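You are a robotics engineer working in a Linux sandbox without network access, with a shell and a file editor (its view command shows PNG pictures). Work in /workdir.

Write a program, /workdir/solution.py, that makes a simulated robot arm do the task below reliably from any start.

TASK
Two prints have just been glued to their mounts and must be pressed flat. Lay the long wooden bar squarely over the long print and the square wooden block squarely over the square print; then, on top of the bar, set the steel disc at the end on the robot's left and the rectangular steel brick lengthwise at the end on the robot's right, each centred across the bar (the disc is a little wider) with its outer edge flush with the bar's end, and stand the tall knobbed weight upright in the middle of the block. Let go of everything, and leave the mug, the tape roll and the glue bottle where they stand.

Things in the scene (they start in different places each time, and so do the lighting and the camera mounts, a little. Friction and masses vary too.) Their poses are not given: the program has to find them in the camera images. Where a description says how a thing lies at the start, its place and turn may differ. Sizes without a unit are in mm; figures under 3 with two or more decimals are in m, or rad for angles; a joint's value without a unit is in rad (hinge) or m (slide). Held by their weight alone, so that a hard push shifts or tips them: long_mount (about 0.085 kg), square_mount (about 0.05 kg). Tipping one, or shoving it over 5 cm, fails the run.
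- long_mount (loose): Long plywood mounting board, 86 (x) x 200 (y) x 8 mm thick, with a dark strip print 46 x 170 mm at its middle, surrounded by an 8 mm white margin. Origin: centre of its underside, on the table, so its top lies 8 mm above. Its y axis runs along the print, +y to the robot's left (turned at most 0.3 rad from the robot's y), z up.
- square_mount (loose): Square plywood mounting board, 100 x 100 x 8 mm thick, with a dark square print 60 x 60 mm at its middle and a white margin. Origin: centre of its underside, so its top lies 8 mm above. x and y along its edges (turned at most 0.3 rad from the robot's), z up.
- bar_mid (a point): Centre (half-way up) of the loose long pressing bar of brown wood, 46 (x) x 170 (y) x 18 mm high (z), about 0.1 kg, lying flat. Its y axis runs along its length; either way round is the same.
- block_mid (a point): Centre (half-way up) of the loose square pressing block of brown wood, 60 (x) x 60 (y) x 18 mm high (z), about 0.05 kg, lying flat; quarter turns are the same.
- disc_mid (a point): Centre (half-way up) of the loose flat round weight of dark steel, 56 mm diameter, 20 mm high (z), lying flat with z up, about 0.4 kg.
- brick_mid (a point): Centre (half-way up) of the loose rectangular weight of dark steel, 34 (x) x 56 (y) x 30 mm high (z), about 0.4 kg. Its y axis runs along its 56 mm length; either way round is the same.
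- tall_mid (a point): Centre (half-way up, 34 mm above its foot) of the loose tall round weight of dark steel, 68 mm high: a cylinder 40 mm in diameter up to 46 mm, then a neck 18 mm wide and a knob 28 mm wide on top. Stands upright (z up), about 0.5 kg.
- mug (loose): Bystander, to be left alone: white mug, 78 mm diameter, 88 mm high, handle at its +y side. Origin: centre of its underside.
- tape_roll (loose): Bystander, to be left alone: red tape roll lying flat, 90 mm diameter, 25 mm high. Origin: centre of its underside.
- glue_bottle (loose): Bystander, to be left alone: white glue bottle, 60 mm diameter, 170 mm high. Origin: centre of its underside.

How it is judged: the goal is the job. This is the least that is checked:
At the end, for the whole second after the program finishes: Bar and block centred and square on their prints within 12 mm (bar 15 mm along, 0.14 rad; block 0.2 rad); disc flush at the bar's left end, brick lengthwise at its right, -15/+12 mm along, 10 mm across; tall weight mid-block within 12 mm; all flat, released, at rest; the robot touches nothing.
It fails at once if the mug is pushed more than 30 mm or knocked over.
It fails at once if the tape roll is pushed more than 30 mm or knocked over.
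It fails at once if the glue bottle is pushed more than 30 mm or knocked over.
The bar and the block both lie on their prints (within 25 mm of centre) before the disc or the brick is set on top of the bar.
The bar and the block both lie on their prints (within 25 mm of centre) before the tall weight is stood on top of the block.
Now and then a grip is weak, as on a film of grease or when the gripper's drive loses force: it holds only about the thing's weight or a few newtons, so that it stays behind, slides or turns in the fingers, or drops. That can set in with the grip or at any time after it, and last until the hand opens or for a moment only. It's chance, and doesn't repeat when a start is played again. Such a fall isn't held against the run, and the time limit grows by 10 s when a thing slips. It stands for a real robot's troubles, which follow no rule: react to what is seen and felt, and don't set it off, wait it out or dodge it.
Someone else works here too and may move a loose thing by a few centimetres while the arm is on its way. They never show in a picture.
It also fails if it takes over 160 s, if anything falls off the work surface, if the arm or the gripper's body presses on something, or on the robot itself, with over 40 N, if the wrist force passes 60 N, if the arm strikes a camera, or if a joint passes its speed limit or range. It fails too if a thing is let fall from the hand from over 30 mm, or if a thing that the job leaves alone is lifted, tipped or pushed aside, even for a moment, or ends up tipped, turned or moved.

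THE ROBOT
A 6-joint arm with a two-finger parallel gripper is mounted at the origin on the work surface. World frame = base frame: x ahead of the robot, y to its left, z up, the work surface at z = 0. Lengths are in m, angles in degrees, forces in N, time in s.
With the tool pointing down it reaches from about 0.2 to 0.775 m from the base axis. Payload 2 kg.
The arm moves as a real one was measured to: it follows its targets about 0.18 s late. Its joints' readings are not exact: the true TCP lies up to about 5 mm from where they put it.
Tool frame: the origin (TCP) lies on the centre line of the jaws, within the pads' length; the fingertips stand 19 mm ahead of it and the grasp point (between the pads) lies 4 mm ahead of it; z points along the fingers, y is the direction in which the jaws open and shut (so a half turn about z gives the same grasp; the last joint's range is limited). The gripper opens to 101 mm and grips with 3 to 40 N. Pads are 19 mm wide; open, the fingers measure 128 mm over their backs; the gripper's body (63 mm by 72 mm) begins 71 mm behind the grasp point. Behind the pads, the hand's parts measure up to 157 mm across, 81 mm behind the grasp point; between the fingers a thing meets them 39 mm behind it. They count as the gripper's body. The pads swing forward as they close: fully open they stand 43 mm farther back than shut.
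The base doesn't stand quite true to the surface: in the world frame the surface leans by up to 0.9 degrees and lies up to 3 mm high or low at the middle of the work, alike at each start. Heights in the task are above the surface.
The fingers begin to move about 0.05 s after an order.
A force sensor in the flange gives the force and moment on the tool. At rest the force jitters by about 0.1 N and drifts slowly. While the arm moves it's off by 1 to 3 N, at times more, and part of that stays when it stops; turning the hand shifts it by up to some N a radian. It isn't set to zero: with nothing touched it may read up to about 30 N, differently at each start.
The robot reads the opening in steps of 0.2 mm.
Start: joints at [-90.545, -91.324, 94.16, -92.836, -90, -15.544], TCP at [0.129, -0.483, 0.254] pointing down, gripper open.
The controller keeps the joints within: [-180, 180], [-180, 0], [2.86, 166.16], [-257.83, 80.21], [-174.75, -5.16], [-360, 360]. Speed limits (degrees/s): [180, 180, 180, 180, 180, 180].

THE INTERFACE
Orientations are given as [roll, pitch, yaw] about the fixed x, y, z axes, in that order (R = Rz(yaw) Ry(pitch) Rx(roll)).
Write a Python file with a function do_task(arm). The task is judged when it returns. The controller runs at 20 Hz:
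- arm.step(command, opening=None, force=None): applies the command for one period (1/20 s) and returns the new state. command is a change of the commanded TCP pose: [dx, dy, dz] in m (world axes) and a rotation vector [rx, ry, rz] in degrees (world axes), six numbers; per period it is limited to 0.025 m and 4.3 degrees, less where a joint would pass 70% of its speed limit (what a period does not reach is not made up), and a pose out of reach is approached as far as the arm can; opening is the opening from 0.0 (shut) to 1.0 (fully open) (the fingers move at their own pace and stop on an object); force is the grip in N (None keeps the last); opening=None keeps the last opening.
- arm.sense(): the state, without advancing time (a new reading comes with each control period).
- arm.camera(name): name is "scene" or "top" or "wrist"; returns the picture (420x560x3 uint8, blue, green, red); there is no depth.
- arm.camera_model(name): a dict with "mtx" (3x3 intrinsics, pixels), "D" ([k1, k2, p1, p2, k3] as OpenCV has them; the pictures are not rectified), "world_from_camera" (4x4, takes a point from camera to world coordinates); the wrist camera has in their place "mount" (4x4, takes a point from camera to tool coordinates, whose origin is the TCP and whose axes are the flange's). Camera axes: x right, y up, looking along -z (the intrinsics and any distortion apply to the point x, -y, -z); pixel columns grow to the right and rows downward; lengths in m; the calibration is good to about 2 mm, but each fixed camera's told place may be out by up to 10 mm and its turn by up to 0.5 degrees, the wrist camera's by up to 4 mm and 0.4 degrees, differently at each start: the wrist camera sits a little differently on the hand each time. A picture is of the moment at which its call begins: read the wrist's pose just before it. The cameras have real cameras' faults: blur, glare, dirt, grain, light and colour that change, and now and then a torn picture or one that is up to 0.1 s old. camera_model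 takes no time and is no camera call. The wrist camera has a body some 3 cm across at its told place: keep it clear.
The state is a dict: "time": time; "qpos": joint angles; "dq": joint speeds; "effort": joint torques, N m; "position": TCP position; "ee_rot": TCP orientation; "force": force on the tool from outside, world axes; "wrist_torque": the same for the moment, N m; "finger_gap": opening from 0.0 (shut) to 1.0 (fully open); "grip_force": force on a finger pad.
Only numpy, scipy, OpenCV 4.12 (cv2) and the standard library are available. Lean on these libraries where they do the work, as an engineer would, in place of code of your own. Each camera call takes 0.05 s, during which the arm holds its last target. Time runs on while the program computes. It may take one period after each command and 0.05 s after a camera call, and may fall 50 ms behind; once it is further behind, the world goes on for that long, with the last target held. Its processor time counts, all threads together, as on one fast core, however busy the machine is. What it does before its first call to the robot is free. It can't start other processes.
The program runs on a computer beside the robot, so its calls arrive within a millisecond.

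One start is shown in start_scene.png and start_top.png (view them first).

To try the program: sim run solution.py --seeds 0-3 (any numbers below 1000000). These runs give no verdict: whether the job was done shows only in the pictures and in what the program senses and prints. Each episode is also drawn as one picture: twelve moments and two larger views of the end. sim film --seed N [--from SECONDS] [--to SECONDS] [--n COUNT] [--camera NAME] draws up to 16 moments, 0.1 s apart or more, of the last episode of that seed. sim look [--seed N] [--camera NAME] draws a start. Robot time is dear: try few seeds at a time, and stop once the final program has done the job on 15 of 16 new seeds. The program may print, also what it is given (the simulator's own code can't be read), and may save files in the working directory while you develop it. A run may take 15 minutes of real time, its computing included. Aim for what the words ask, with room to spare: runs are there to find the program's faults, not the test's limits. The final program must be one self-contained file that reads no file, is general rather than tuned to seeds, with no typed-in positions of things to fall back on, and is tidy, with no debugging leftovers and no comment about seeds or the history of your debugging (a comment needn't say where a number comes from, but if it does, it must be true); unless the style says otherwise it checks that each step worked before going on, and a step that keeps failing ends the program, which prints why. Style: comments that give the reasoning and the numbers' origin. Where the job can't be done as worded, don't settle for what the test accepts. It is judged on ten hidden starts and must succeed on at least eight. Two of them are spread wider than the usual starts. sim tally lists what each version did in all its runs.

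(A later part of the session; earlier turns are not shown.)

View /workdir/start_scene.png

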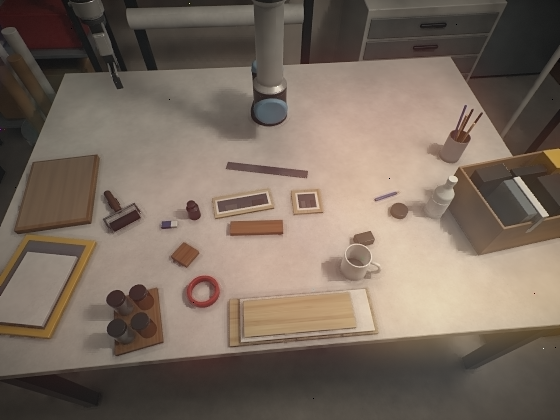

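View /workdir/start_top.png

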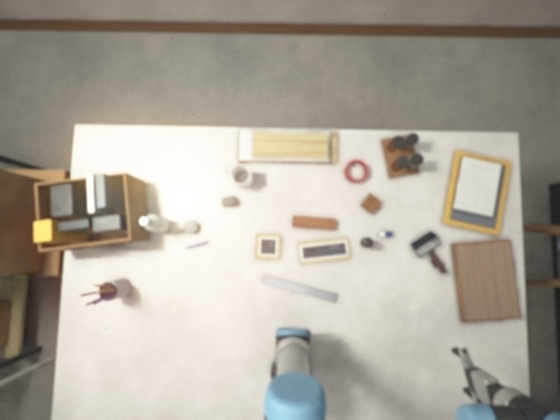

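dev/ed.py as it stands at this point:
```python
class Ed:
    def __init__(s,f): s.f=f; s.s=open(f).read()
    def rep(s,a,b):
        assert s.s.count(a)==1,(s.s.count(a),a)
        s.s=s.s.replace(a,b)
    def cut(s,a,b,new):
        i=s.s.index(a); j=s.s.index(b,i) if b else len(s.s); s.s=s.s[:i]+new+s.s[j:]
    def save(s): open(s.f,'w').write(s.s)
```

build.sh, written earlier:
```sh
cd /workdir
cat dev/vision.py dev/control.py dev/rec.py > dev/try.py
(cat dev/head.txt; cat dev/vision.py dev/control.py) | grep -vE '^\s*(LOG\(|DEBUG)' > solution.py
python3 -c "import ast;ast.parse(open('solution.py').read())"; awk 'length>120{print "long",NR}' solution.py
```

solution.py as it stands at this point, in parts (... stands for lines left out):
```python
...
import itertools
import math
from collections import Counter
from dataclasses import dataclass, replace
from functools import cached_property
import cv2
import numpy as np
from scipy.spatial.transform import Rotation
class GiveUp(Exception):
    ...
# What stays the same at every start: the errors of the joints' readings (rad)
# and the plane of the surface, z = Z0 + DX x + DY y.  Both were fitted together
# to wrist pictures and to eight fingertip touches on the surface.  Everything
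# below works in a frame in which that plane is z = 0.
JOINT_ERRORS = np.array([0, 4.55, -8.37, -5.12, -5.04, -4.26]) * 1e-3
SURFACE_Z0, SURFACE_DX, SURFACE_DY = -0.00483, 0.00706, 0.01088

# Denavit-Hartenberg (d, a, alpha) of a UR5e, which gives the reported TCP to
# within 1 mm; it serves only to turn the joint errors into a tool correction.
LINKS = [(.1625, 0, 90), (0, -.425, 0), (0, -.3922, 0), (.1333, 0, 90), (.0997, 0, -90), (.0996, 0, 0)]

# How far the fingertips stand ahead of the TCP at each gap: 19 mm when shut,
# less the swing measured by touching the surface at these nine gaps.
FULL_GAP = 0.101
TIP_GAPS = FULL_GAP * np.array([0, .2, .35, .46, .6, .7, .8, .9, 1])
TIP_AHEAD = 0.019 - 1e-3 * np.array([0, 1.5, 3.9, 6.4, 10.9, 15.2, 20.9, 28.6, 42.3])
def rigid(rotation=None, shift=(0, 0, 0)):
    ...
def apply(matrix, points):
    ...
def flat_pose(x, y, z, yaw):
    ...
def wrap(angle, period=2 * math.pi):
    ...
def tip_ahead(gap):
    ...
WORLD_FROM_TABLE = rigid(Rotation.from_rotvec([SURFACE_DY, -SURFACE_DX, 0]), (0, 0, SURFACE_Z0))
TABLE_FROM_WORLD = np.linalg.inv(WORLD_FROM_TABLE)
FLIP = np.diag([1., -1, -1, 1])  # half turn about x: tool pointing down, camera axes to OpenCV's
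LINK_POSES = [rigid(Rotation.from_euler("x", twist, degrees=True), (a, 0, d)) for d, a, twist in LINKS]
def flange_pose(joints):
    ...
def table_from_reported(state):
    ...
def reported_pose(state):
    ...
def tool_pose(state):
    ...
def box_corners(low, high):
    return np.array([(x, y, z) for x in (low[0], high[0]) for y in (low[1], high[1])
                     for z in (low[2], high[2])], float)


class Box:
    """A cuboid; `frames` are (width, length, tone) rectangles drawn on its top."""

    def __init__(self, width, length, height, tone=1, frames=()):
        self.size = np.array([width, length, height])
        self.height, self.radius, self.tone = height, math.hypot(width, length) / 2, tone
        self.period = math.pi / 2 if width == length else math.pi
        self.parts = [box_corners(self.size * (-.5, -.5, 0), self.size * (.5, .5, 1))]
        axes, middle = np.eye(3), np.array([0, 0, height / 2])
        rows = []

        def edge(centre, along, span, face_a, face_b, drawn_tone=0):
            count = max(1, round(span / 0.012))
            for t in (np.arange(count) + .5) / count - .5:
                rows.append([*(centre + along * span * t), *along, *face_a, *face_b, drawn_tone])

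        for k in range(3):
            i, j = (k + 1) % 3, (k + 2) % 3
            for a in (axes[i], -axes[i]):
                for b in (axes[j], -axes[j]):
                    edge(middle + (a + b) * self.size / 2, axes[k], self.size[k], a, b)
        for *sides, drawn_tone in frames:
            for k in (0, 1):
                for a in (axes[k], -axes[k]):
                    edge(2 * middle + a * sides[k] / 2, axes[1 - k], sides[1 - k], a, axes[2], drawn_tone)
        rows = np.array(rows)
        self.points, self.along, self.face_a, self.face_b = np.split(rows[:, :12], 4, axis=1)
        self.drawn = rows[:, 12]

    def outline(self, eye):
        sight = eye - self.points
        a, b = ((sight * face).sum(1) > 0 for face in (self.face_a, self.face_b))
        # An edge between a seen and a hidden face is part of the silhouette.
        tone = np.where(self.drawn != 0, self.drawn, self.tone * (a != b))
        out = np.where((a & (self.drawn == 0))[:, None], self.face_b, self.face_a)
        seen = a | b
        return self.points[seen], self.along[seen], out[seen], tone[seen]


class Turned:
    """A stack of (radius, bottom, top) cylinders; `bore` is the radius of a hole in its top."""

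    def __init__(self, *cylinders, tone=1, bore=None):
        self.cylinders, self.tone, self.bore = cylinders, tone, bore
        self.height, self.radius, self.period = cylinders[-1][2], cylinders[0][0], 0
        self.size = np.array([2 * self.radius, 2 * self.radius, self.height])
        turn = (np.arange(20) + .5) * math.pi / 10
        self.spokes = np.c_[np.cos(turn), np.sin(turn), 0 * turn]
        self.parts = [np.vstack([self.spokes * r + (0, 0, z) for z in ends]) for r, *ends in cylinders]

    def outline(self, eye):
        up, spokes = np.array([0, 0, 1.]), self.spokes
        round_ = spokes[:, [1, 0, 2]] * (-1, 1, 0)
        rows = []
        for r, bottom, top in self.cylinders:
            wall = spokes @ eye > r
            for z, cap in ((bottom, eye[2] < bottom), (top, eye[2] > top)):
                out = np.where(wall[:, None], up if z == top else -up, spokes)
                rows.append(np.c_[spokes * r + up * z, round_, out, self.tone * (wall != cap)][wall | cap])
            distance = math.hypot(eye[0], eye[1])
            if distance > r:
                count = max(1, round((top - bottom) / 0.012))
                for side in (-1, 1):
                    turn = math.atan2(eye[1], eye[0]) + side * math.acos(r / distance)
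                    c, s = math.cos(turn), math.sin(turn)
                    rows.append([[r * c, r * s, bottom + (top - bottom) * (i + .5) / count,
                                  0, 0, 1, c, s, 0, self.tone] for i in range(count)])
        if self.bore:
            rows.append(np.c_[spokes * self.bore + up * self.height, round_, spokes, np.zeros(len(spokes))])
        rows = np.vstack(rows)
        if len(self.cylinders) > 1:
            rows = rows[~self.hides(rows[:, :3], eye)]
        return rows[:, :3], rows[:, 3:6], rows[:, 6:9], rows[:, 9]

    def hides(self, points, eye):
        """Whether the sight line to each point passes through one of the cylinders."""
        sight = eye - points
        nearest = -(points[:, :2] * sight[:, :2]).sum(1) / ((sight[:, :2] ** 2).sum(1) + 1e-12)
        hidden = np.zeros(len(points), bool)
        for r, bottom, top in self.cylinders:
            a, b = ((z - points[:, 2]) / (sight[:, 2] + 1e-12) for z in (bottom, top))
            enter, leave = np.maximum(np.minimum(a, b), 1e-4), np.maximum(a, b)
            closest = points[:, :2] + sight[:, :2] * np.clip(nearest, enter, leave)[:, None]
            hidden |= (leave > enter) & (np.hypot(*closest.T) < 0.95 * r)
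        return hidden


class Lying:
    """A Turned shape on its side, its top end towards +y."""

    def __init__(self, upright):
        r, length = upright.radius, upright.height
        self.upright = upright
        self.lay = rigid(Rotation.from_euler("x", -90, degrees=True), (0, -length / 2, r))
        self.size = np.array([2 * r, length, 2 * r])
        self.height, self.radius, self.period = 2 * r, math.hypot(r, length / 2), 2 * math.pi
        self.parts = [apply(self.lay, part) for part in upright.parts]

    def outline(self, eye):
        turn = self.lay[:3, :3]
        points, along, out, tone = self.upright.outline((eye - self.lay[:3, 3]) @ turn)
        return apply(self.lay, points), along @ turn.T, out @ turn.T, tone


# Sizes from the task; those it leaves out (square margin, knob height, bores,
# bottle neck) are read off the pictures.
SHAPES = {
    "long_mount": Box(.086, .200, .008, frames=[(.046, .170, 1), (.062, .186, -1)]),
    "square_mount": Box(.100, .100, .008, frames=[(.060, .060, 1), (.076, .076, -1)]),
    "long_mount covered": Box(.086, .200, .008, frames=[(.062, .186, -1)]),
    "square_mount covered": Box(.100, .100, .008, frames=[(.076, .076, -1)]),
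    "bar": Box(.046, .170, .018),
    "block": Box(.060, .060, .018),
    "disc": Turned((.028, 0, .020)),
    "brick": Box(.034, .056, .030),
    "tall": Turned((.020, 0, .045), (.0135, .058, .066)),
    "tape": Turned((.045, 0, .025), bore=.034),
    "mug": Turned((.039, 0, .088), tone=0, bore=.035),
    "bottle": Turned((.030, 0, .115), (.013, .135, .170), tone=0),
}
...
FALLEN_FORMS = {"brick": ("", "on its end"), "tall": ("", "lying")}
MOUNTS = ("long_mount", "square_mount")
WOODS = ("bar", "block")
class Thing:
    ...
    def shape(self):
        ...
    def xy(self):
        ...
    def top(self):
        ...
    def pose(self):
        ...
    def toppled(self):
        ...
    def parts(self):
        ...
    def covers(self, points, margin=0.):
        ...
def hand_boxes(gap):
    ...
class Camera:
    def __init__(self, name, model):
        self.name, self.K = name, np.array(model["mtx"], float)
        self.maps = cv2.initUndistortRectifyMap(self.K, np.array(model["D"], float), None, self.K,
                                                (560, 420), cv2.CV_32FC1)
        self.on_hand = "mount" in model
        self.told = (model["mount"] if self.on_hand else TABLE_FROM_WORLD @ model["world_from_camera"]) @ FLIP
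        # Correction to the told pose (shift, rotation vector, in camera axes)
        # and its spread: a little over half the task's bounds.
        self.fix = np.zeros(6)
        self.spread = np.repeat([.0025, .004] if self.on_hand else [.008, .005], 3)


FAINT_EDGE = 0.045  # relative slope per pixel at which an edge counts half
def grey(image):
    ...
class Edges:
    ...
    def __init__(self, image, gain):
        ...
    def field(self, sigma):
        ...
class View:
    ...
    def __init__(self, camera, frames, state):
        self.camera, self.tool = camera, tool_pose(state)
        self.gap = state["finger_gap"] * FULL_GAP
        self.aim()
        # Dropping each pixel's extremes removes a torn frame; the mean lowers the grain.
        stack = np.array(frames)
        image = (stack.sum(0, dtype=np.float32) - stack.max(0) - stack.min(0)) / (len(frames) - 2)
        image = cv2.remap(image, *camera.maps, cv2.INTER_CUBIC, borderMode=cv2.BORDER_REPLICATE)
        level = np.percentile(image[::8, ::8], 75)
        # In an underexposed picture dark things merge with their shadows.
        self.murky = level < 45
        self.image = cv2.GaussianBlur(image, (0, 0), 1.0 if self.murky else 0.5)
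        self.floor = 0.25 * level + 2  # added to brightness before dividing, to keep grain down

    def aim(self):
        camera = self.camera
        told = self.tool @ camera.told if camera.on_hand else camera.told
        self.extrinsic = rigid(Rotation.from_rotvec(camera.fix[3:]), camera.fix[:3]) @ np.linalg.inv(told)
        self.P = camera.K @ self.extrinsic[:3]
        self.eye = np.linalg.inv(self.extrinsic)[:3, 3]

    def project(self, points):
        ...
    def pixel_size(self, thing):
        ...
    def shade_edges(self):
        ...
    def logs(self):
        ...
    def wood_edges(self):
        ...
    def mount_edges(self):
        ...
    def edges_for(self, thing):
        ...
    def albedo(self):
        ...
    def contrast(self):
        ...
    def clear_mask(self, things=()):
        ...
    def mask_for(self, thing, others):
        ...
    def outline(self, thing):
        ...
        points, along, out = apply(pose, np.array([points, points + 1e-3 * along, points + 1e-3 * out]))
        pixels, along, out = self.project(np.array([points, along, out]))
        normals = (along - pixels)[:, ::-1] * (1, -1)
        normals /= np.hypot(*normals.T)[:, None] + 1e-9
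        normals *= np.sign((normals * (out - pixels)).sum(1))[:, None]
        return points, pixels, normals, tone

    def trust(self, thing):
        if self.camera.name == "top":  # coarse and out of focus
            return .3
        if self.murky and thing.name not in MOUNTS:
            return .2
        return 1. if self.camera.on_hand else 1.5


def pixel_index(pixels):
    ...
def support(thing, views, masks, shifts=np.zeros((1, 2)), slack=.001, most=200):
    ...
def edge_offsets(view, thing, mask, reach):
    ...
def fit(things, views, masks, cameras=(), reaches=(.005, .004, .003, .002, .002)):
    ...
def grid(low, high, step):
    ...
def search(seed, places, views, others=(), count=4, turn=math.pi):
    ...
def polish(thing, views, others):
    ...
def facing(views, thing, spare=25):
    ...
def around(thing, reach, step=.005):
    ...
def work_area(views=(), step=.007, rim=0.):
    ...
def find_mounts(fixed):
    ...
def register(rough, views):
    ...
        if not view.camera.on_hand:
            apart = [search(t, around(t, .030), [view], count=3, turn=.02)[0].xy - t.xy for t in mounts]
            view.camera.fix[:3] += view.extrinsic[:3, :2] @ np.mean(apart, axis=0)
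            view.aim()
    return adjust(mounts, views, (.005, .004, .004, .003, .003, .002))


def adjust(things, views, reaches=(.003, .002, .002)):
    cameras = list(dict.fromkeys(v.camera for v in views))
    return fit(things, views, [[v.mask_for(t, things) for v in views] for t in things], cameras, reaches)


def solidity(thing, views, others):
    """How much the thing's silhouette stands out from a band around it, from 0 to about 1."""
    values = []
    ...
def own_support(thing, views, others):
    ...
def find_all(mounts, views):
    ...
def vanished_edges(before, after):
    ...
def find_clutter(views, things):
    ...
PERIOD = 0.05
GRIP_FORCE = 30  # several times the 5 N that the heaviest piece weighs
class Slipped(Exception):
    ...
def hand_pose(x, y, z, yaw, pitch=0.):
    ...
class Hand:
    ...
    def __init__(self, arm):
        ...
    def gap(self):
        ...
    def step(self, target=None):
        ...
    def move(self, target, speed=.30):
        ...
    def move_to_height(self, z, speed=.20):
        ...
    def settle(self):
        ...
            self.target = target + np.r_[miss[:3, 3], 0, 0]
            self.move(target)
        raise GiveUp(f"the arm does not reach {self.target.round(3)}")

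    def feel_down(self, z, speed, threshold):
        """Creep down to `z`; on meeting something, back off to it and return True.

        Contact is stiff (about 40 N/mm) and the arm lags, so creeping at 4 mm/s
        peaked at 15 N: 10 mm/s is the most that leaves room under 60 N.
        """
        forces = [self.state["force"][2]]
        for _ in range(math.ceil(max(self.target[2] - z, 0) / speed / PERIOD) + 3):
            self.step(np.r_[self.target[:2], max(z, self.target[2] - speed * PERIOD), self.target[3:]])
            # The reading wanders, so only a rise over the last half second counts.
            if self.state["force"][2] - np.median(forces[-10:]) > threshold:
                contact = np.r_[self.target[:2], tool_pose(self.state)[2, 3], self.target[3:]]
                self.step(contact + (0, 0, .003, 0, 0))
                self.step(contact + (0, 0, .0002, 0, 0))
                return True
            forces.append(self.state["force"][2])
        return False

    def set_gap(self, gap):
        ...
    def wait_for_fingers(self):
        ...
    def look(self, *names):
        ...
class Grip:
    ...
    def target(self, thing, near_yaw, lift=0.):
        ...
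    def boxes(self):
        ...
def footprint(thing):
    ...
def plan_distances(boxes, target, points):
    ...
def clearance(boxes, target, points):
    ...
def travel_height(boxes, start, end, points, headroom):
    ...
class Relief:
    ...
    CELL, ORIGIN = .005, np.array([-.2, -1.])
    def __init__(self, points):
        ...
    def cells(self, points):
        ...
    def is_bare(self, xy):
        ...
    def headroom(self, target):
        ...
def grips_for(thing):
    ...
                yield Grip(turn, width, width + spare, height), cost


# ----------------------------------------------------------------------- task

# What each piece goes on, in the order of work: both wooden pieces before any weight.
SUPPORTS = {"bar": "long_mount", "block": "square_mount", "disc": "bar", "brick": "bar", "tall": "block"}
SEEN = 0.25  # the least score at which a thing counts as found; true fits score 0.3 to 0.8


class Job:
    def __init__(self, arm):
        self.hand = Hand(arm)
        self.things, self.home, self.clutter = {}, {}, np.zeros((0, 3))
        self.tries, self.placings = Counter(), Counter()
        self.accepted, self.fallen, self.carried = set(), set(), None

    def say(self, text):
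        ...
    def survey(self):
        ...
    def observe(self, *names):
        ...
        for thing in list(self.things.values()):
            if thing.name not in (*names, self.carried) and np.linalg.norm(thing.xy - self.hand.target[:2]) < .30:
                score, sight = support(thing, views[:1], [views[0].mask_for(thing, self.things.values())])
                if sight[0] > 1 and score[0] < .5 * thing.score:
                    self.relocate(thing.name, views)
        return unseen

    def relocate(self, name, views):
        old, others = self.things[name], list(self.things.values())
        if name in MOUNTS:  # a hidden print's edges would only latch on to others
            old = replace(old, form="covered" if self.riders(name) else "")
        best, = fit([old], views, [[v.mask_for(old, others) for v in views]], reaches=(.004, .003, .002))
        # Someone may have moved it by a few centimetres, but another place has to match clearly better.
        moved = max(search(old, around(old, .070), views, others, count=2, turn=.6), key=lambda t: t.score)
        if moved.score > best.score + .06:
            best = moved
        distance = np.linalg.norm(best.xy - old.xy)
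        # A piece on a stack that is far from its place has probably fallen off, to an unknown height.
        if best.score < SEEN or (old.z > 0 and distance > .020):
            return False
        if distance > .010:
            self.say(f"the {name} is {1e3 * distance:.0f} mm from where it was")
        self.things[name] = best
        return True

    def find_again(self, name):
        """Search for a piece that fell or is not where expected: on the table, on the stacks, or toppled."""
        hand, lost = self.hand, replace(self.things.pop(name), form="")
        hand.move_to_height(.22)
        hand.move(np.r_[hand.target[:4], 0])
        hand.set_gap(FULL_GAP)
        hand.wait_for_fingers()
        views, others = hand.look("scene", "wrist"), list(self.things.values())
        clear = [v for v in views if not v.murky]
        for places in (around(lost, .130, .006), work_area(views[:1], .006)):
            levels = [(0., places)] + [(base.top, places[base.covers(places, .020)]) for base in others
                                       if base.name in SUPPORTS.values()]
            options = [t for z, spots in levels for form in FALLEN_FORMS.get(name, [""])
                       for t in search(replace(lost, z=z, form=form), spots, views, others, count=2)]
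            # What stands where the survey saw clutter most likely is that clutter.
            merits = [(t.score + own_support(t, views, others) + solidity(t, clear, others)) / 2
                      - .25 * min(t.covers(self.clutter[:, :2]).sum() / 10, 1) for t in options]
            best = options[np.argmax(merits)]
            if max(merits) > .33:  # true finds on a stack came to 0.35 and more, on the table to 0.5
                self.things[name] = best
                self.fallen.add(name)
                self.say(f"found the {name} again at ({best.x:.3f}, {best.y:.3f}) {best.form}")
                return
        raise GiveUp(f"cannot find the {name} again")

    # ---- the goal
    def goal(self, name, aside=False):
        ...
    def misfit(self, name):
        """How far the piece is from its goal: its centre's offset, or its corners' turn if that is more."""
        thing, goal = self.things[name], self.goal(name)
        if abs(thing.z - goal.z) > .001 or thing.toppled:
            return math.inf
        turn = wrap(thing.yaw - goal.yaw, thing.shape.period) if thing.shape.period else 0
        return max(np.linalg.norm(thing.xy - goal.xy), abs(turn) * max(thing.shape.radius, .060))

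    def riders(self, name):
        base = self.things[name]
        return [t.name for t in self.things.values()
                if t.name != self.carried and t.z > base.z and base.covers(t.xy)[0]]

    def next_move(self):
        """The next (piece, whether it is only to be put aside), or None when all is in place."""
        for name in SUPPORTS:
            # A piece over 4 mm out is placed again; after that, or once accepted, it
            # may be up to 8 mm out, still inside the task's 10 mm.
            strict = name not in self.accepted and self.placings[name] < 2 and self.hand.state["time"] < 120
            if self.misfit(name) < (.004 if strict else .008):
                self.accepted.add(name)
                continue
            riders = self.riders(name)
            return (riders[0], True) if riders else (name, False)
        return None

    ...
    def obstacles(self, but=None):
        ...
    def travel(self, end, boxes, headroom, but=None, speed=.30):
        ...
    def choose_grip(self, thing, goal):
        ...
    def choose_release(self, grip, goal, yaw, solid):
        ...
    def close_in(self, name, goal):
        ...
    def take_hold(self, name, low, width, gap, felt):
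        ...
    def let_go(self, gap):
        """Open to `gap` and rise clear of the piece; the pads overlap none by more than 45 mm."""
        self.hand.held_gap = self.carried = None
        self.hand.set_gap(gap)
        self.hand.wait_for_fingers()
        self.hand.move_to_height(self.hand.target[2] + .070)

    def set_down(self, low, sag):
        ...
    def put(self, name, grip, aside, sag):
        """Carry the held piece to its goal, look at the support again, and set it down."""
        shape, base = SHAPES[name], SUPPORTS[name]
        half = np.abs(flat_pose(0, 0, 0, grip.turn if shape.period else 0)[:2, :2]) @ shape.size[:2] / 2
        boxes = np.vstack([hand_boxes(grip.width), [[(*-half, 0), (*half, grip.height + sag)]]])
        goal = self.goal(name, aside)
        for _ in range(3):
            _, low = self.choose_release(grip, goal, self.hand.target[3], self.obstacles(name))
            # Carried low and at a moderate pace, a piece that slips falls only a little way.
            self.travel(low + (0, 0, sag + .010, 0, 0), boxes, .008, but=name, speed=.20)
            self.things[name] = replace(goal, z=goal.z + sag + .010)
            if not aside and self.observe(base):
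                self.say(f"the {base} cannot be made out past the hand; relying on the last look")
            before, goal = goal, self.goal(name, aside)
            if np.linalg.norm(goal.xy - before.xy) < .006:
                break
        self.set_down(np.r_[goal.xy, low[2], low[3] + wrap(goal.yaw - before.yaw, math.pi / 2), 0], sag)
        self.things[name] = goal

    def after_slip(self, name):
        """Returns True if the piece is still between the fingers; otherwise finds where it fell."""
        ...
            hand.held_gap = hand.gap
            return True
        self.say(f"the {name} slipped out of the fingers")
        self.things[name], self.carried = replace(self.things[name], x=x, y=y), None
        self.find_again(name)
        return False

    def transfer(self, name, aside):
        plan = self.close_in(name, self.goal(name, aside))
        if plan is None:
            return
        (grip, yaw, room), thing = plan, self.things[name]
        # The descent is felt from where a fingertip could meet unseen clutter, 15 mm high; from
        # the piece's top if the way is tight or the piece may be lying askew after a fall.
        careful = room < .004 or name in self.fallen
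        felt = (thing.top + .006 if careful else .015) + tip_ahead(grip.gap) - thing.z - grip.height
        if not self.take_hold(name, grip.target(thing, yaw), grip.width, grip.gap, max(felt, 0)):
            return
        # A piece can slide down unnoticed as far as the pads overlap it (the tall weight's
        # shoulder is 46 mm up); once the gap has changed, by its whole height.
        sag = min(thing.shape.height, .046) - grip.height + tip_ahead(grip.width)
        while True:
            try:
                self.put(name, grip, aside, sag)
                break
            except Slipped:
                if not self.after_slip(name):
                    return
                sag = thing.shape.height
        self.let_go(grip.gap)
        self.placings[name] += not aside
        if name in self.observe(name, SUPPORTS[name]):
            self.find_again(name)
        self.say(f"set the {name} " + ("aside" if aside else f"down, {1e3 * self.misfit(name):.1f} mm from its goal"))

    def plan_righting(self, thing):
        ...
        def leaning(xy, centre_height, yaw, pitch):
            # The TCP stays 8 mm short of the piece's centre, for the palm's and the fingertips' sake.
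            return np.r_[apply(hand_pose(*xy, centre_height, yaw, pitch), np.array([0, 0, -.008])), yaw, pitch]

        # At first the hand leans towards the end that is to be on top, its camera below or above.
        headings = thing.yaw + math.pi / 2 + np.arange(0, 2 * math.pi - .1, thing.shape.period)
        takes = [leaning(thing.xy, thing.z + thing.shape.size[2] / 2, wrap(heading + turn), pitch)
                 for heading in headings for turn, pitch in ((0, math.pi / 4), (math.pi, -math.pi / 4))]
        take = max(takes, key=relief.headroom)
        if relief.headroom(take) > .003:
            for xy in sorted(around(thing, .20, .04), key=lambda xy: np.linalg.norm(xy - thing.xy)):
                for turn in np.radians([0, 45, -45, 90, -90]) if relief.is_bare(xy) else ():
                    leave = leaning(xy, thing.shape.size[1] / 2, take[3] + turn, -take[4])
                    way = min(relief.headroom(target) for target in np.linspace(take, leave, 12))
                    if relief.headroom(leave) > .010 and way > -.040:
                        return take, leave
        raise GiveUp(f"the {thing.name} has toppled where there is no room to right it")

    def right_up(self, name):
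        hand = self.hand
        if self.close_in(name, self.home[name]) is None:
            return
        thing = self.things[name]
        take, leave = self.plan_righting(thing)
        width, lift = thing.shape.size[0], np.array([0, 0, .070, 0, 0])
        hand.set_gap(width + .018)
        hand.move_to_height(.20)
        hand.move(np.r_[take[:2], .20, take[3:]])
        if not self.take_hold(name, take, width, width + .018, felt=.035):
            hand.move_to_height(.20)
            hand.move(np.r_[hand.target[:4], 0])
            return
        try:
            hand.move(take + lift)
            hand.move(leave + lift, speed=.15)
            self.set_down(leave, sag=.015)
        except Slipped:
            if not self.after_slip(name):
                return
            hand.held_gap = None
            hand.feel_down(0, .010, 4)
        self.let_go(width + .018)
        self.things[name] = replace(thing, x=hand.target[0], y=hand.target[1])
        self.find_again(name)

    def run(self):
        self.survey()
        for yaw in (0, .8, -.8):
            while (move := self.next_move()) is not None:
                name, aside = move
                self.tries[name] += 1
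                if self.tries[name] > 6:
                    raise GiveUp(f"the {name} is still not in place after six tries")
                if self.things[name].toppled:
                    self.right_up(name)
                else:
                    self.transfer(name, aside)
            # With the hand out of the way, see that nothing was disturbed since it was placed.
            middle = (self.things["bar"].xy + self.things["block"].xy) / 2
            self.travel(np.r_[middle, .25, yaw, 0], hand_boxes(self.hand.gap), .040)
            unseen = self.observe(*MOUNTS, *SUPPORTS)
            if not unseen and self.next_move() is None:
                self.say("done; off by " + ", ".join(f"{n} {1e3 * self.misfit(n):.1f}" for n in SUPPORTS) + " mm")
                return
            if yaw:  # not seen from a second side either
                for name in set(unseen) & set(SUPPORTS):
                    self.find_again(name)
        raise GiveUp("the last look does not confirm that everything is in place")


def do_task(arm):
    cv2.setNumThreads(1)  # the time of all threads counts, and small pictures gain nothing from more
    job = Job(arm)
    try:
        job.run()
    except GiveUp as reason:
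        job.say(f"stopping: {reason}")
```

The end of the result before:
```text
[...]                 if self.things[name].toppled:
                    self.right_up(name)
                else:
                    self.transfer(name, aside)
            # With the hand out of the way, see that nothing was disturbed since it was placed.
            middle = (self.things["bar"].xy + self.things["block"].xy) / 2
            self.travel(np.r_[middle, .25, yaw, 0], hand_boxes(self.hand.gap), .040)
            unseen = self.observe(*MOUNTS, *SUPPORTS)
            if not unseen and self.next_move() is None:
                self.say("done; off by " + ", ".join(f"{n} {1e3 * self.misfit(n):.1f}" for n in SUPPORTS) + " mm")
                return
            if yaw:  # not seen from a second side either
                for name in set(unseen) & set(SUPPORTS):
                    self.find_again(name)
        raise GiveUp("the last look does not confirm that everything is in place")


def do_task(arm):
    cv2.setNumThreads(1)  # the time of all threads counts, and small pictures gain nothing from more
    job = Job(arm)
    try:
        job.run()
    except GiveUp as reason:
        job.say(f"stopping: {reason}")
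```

```bash
cd /workdir; python3 - <<'E'
import sys; sys.path.insert(0,'dev')
from ed import Ed
e=Ed('dev/vision.py')
e.rep('''    """A stack of (radius, bottom, top) cylinders; `bore` is the radius of a hole in its top."""

    def __init__(self, *cylinders, tone=1, bore=None):''','''    """A stack of (radius, bottom, top) cylinders; `bore` is the radius of a hole in its top."""

    def __init__(self, *cylinders, tone=1, bore=None, dome=0.):''')
e.rep("cylinders[-1][2], cylinders[0][0], 0","cylinders[-1][2] + dome, cylinders[0][0], 0")
e.rep("(.0135, .058, .066))","(.0135, .058, .066), dome=.002)")
e.cut("# Sizes from the task;","SHAPES = {","""# Sizes from the task.  Those it leaves out (the square print's margin, the bores, the
# bottle's neck) and the tall weight's rounded edges are estimated from the pictures.
""")
e.rep("and its spread: a little over half the task's bounds.","and its expected size, somewhat under the task's bounds.")
e.rep("""which gives the reported TCP to
# within 1 mm; it serves""","""which matches the reported poses to
# within 1 mm; it serves""")
e.rep("""    def trust(self, thing):
""",'''    def trust(self, thing):
        """This view's weight; the scene camera is the one that shows everything well in any light."""
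''')
e.rep('''    def aim(self):
''','''    def aim(self):
        """Work out the projection anew from the camera's present correction."""
''')
e.rep('''def adjust(things, views, reaches=(.003, .002, .002)):
''','''def adjust(things, views, reaches=(.003, .002, .002)):
    """Fit the things and the cameras' corrections together."""
''')
e.rep("        self.murky = level < 45\n","        self.murky = level < 45  # of 255; a well exposed table is over 100\n")
e.save()
e=Ed('dev/control.py')
e.cut("        Contact is stiff",'        """\n        forces','''        Contact is stiff and the arm lags: touching the table at 4 mm/s peaked at up
        to 17 N.  In proportion, 10 mm/s is the most that leaves room under 60 N.
''')
e.rep("more than 45 mm","more than 50 mm")
e.rep("# A piece on a stack that is far from its place","# A weight on a stack that is far from its place")
e.rep("(old.z > 0 and distance > .020)","(old.z > 0 and name not in WOODS and distance > .020)")
e.rep('''                self.say(f"found the {name} again at ({best.x:.3f}, {best.y:.3f}) {best.form}")
''','''                self.say(f"found the {name} again at ({best.x:.3f}, {best.y:.3f}) {best.form}")
                for other in others:  # it may have knocked its neighbours
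                    if np.linalg.norm(other.xy - best.xy) < other.shape.radius + .060:
                        self.relocate(other.name, views)
''')
e.rep('''look at the support again, and set it down."""''','''look at the support again, and set it down.

        Returns whether it was only put aside.
        """''')
e.rep('''            before, goal = goal, self.goal(name, aside)
''','''            if not aside and base in WOODS and self.misfit(base) > LOOSE:
                self.say(f"the {base} is off its print; taking the {name} back")
                return self.put(name, grip, True, sag)
            before, goal = goal, self.goal(name, aside)
''')
e.rep('''        self.things[name] = goal

''','''        self.things[name] = goal
        return aside

''')
e.rep("                self.put(name, grip, aside, sag)\n","                aside = self.put(name, grip, aside, sag)\n")
e.cut("            # A piece over 4 mm out","                self.accepted.add","""            # A piece is placed a second time for TIGHT's sake, if that leaves time for the rest.
            strict = name not in self.accepted and self.placings[name] < 2 and self.hand.state["time"] < 110
            if self.misfit(name) < (TIGHT if strict else LOOSE):
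""")
e.rep("true fits score 0.3 to 0.8\n","""true fits score 0.3 to 0.8
# How far from its goal a piece may be when just placed, and how far before finished
# work is undone: the latter is the task's 10 mm less 2 mm for the error in seeing.
TIGHT, LOOSE = 0.004, 0.008
""")
e.rep('''    def transfer(self, name, aside):
''','''    def transfer(self, name, aside):
        """One try at moving a piece; whatever comes of it is recorded in self.things."""
''')
e.rep('''    def right_up(self, name):
''','''    def right_up(self, name):
        """One try at standing a toppled weight on the table again."""
''')
e.rep('''    def relocate(self, name, views):
''','''    def relocate(self, name, views):
        """Update a thing's pose from the views; returns whether it was seen."""
''')
e.rep('''    def riders(self, name):
''','''    def riders(self, name):
        """The names of what rests on a thing."""
''')
e.rep('''                    way = min(relief''','''                    # The swing is made 70 mm up, which leaves 30 mm even at the worst allowed here.
                    way = min(relief''')
e.cut("    def run(self)","def do_task",'''    def inspect(self):
        """Look at the whole job from above; from a second side too if something seems amiss."""
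        middle = (self.things["long_mount"].xy + self.things["square_mount"].xy) / 2
        for yaw in (0, .8):
            self.travel(np.r_[middle, .25, yaw, 0], hand_boxes(self.hand.gap), .040)
            unseen = self.observe(*MOUNTS, *SUPPORTS)
            if not unseen and self.next_move() is None:
                return
        for name in unseen:
            if name in MOUNTS:
                raise GiveUp(f"cannot see the {name} to confirm the result")
            self.find_again(name)

    def run(self):
        self.survey()
        while True:
            move = self.next_move()
            # Neither finish nor undo finished work on the strength of one close look.
            if move is None or move[0] in self.accepted:
                self.inspect()
                move = self.next_move()
            if move is None:
                self.say("done; off by " + ", ".join(f"{n} {1e3 * self.misfit(n):.1f}" for n in SUPPORTS) + " mm")
                return
            name, aside = move
            self.accepted.discard(name)
            self.tries[name] += 1
            if self.tries[name] > 6:
                raise GiveUp(f"the {name} is still not in place after six tries")
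            if self.things[name].toppled:
                self.right_up(name)
            else:
                self.transfer(name, aside)


''')
e.save()
E
bash dev/build.sh; sim run solution.py --seeds 200-205 | grep -v "picture" | cut -c1-250
```

```text
seed 200: ran (87.26 s, 5.06 s of it while the program computed)
  peaks (forces smoothed over 0.04 s; joint_speed as a share of its limit): {'wrist_N': 8.64, 'joint_speed': 0.58}
  printed:
      11.7 s  found long_mount (0.525, 0.096), square_mount (0.589, -0.233), bar (0.676, -0.015), tape (0.736, -0.291), mug (0.724, 0.276), block (0.451, -0.423), disc (0.475, 0.319), brick (0.579, 0.338), tall (0.536, -0.374), bottle (0.534, 0.522)
      27.4 s  set the bar down, 0.4 mm from its goal
      41.6 s  set the block down, 0.3 mm from its goal
      54.7 s  set the disc down, 0.7 mm from its goal
      69.4 s  set the brick down, 1.4 mm from its goal
      82.6 s  set the tall down, 0.2 mm from its goal
      85.7 s  done; off by bar 0.6, block 0.4, disc 0.6, brick 1.7, tall 0.1 mm
seed 201: ran (91.37 s, 5.87 s of it while the program computed)
  peaks (forces smoothed over 0.04 s; joint_speed as a share of its limit): {'wrist_N': 8.73, 'joint_speed': 0.53}
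  printed:
      11.8 s  found long_mount (0.440, 0.164), square_mount (0.626, -0.241), bar (0.572, 0.102), tape (0.798, -0.279), mug (0.700, 0.247), block (0.557, 0.444), disc (0.425, 0.404), brick (0.351, -0.395), tall (0.565, -0.363), bottle (0.405, 0.506)
      28.3 s  set the bar down, 0.5 mm from its goal
      42.8 s  set the block down, 0.7 mm from its goal
      56.5 s  set the disc down, 1.1 mm from its goal
      72.8 s  set the brick down, 1.1 mm from its goal
      86.9 s  set the tall down, 0.6 mm from its goal
      89.8 s  done; off by bar 1.3, block 1.2, disc 0.9, brick 0.8, tall 0.5 mm
seed 202: ran (89.86 s, 6.01 s of it while the program computed)
  peaks (forces smoothed over 0.04 s; joint_speed as a share of its limit): {'wrist_N': 9.69, 'joint_speed': 0.56}
  printed:
      11.9 s  found long_mount (0.436, 0.143), square_mount (0.537, -0.117), bar (0.715, 0.008), tape (0.733, -0.223), mug (0.724, 0.271), block (0.537, -0.289), disc (0.378, 0.444), brick (0.527, 0.306), tall (0.346, -0.310), bottle (0.557, 0.508)
      29.1 s  set the bar down, 0.9 mm from its goal
      41.5 s  set the block down, 0.7 mm from its goal
      55.2 s  set the disc down, 0.5 mm from its goal
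      69.1 s  set the brick down, 0.7 mm from its goal
      82.9 s  set the tall down, 0.1 mm from its goal
      88.3 s  done; off by bar 0.9, block 0.6, disc 0.2, brick 1.2, tall 0.8 mm
seed 203: ran (85.27 s, 5.92 s of it while the program computed)
  peaks (forces smoothed over 0.04 s; joint_speed as a share of its limit): {'wrist_N': 13.4, 'joint_speed': 0.6}; upsets: ['bar was moved 23 mm at 16.8 s']
  printed:
      11.9 s  found long_mount (0.414, 0.095), square_mount (0.541, -0.106), bar (0.570, 0.060), tape (0.708, -0.179), mug (0.289, 0.675), block (0.571, -0.249), disc (0.451, 0.291), brick (0.459, -0.266), tall (0.617, 0.254), bottle (0.498, 0.479)
      17.9 s  the bar is 23 mm from where it was
      28.1 s  set the bar down, 0.3 mm from its goal
      40.1 s  set the block down, 0.6 mm from its goal
      47.9 s  the bar cannot be made out past the hand; relying on the last look
      52.8 s  set the disc down, 0.4 mm from its goal
      67.5 s  set the brick down, 0.8 mm from its goal
      81.4 s  set the tall down, 1.1 mm from its goal
      83.7 s  done; off by bar 0.3, block 0.7, disc 1.2, brick 1.1, tall 1.2 mm
seed 204: ran (94.57 s, 3.32 s of it while the program computed)
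  peaks (forces smoothed over 0.04 s; joint_speed as a share of its limit): {'wrist_N': 11.63, 'joint_speed': 0.64}
  printed:
      11.7 s  found long_mount (0.481, 0.175), square_mount (0.480, -0.149), bar (0.675, -0.080), tape (0.775, -0.242), mug (0.742, 0.247), block (0.575, -0.420), disc (0.325, 0.379), brick (0.417, -0.387), tall (0.491, 0.467), bottle (0.541, 0.532)
      26.6 s  set the bar down, 1.5 mm from its goal
      40.6 s  set the block down, 1.2 mm from its goal
      54.0 s  set the disc down, 1.3 mm from its goal
      70.6 s  set the brick down, 3.5 mm from its goal
      89.0 s  set the tall down, 0.2 mm from its goal
      93.1 s  done; off by bar 2.3, block 2.5, disc 2.2, brick 3.5, tall 0.4 mm
seed 205: ran (89.62 s, 3.97 s of it while the program computed)
  peaks (forces smoothed over 0.04 s; joint_speed as a share of its limit): {'wrist_N': 13.76, 'joint_speed': 0.6}; upsets: ['bar was moved 21 mm at 15.4 s']
  printed:
      11.7 s  found long_mount (0.422, 0.081), square_mount (0.501, -0.128), bar (0.691, -0.010), tape (0.748, -0.232), mug (0.728, 0.214), block (0.446, 0.258), disc (0.469, -0.319), brick (0.586, 0.345), tall (0.650, -0.269), bottle (0.519, 0.504)
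      16.7 s  the bar is 21 mm from where it was
      29.0 s  set the bar down, 1.0 mm from its goal
      43.9 s  set the block down, 0.7 mm from its goal
      57.5 s  set the disc down, 0.4 mm from its goal
      72.2 s  set the brick down, 2.4 mm from its goal
      85.8 s  set the tall down, 1.1 mm from its goal
      88.1 s  done; off by bar 3.0, block 0.8, disc 0.8, brick 1.5, tall 0.5 mm
6 run
```

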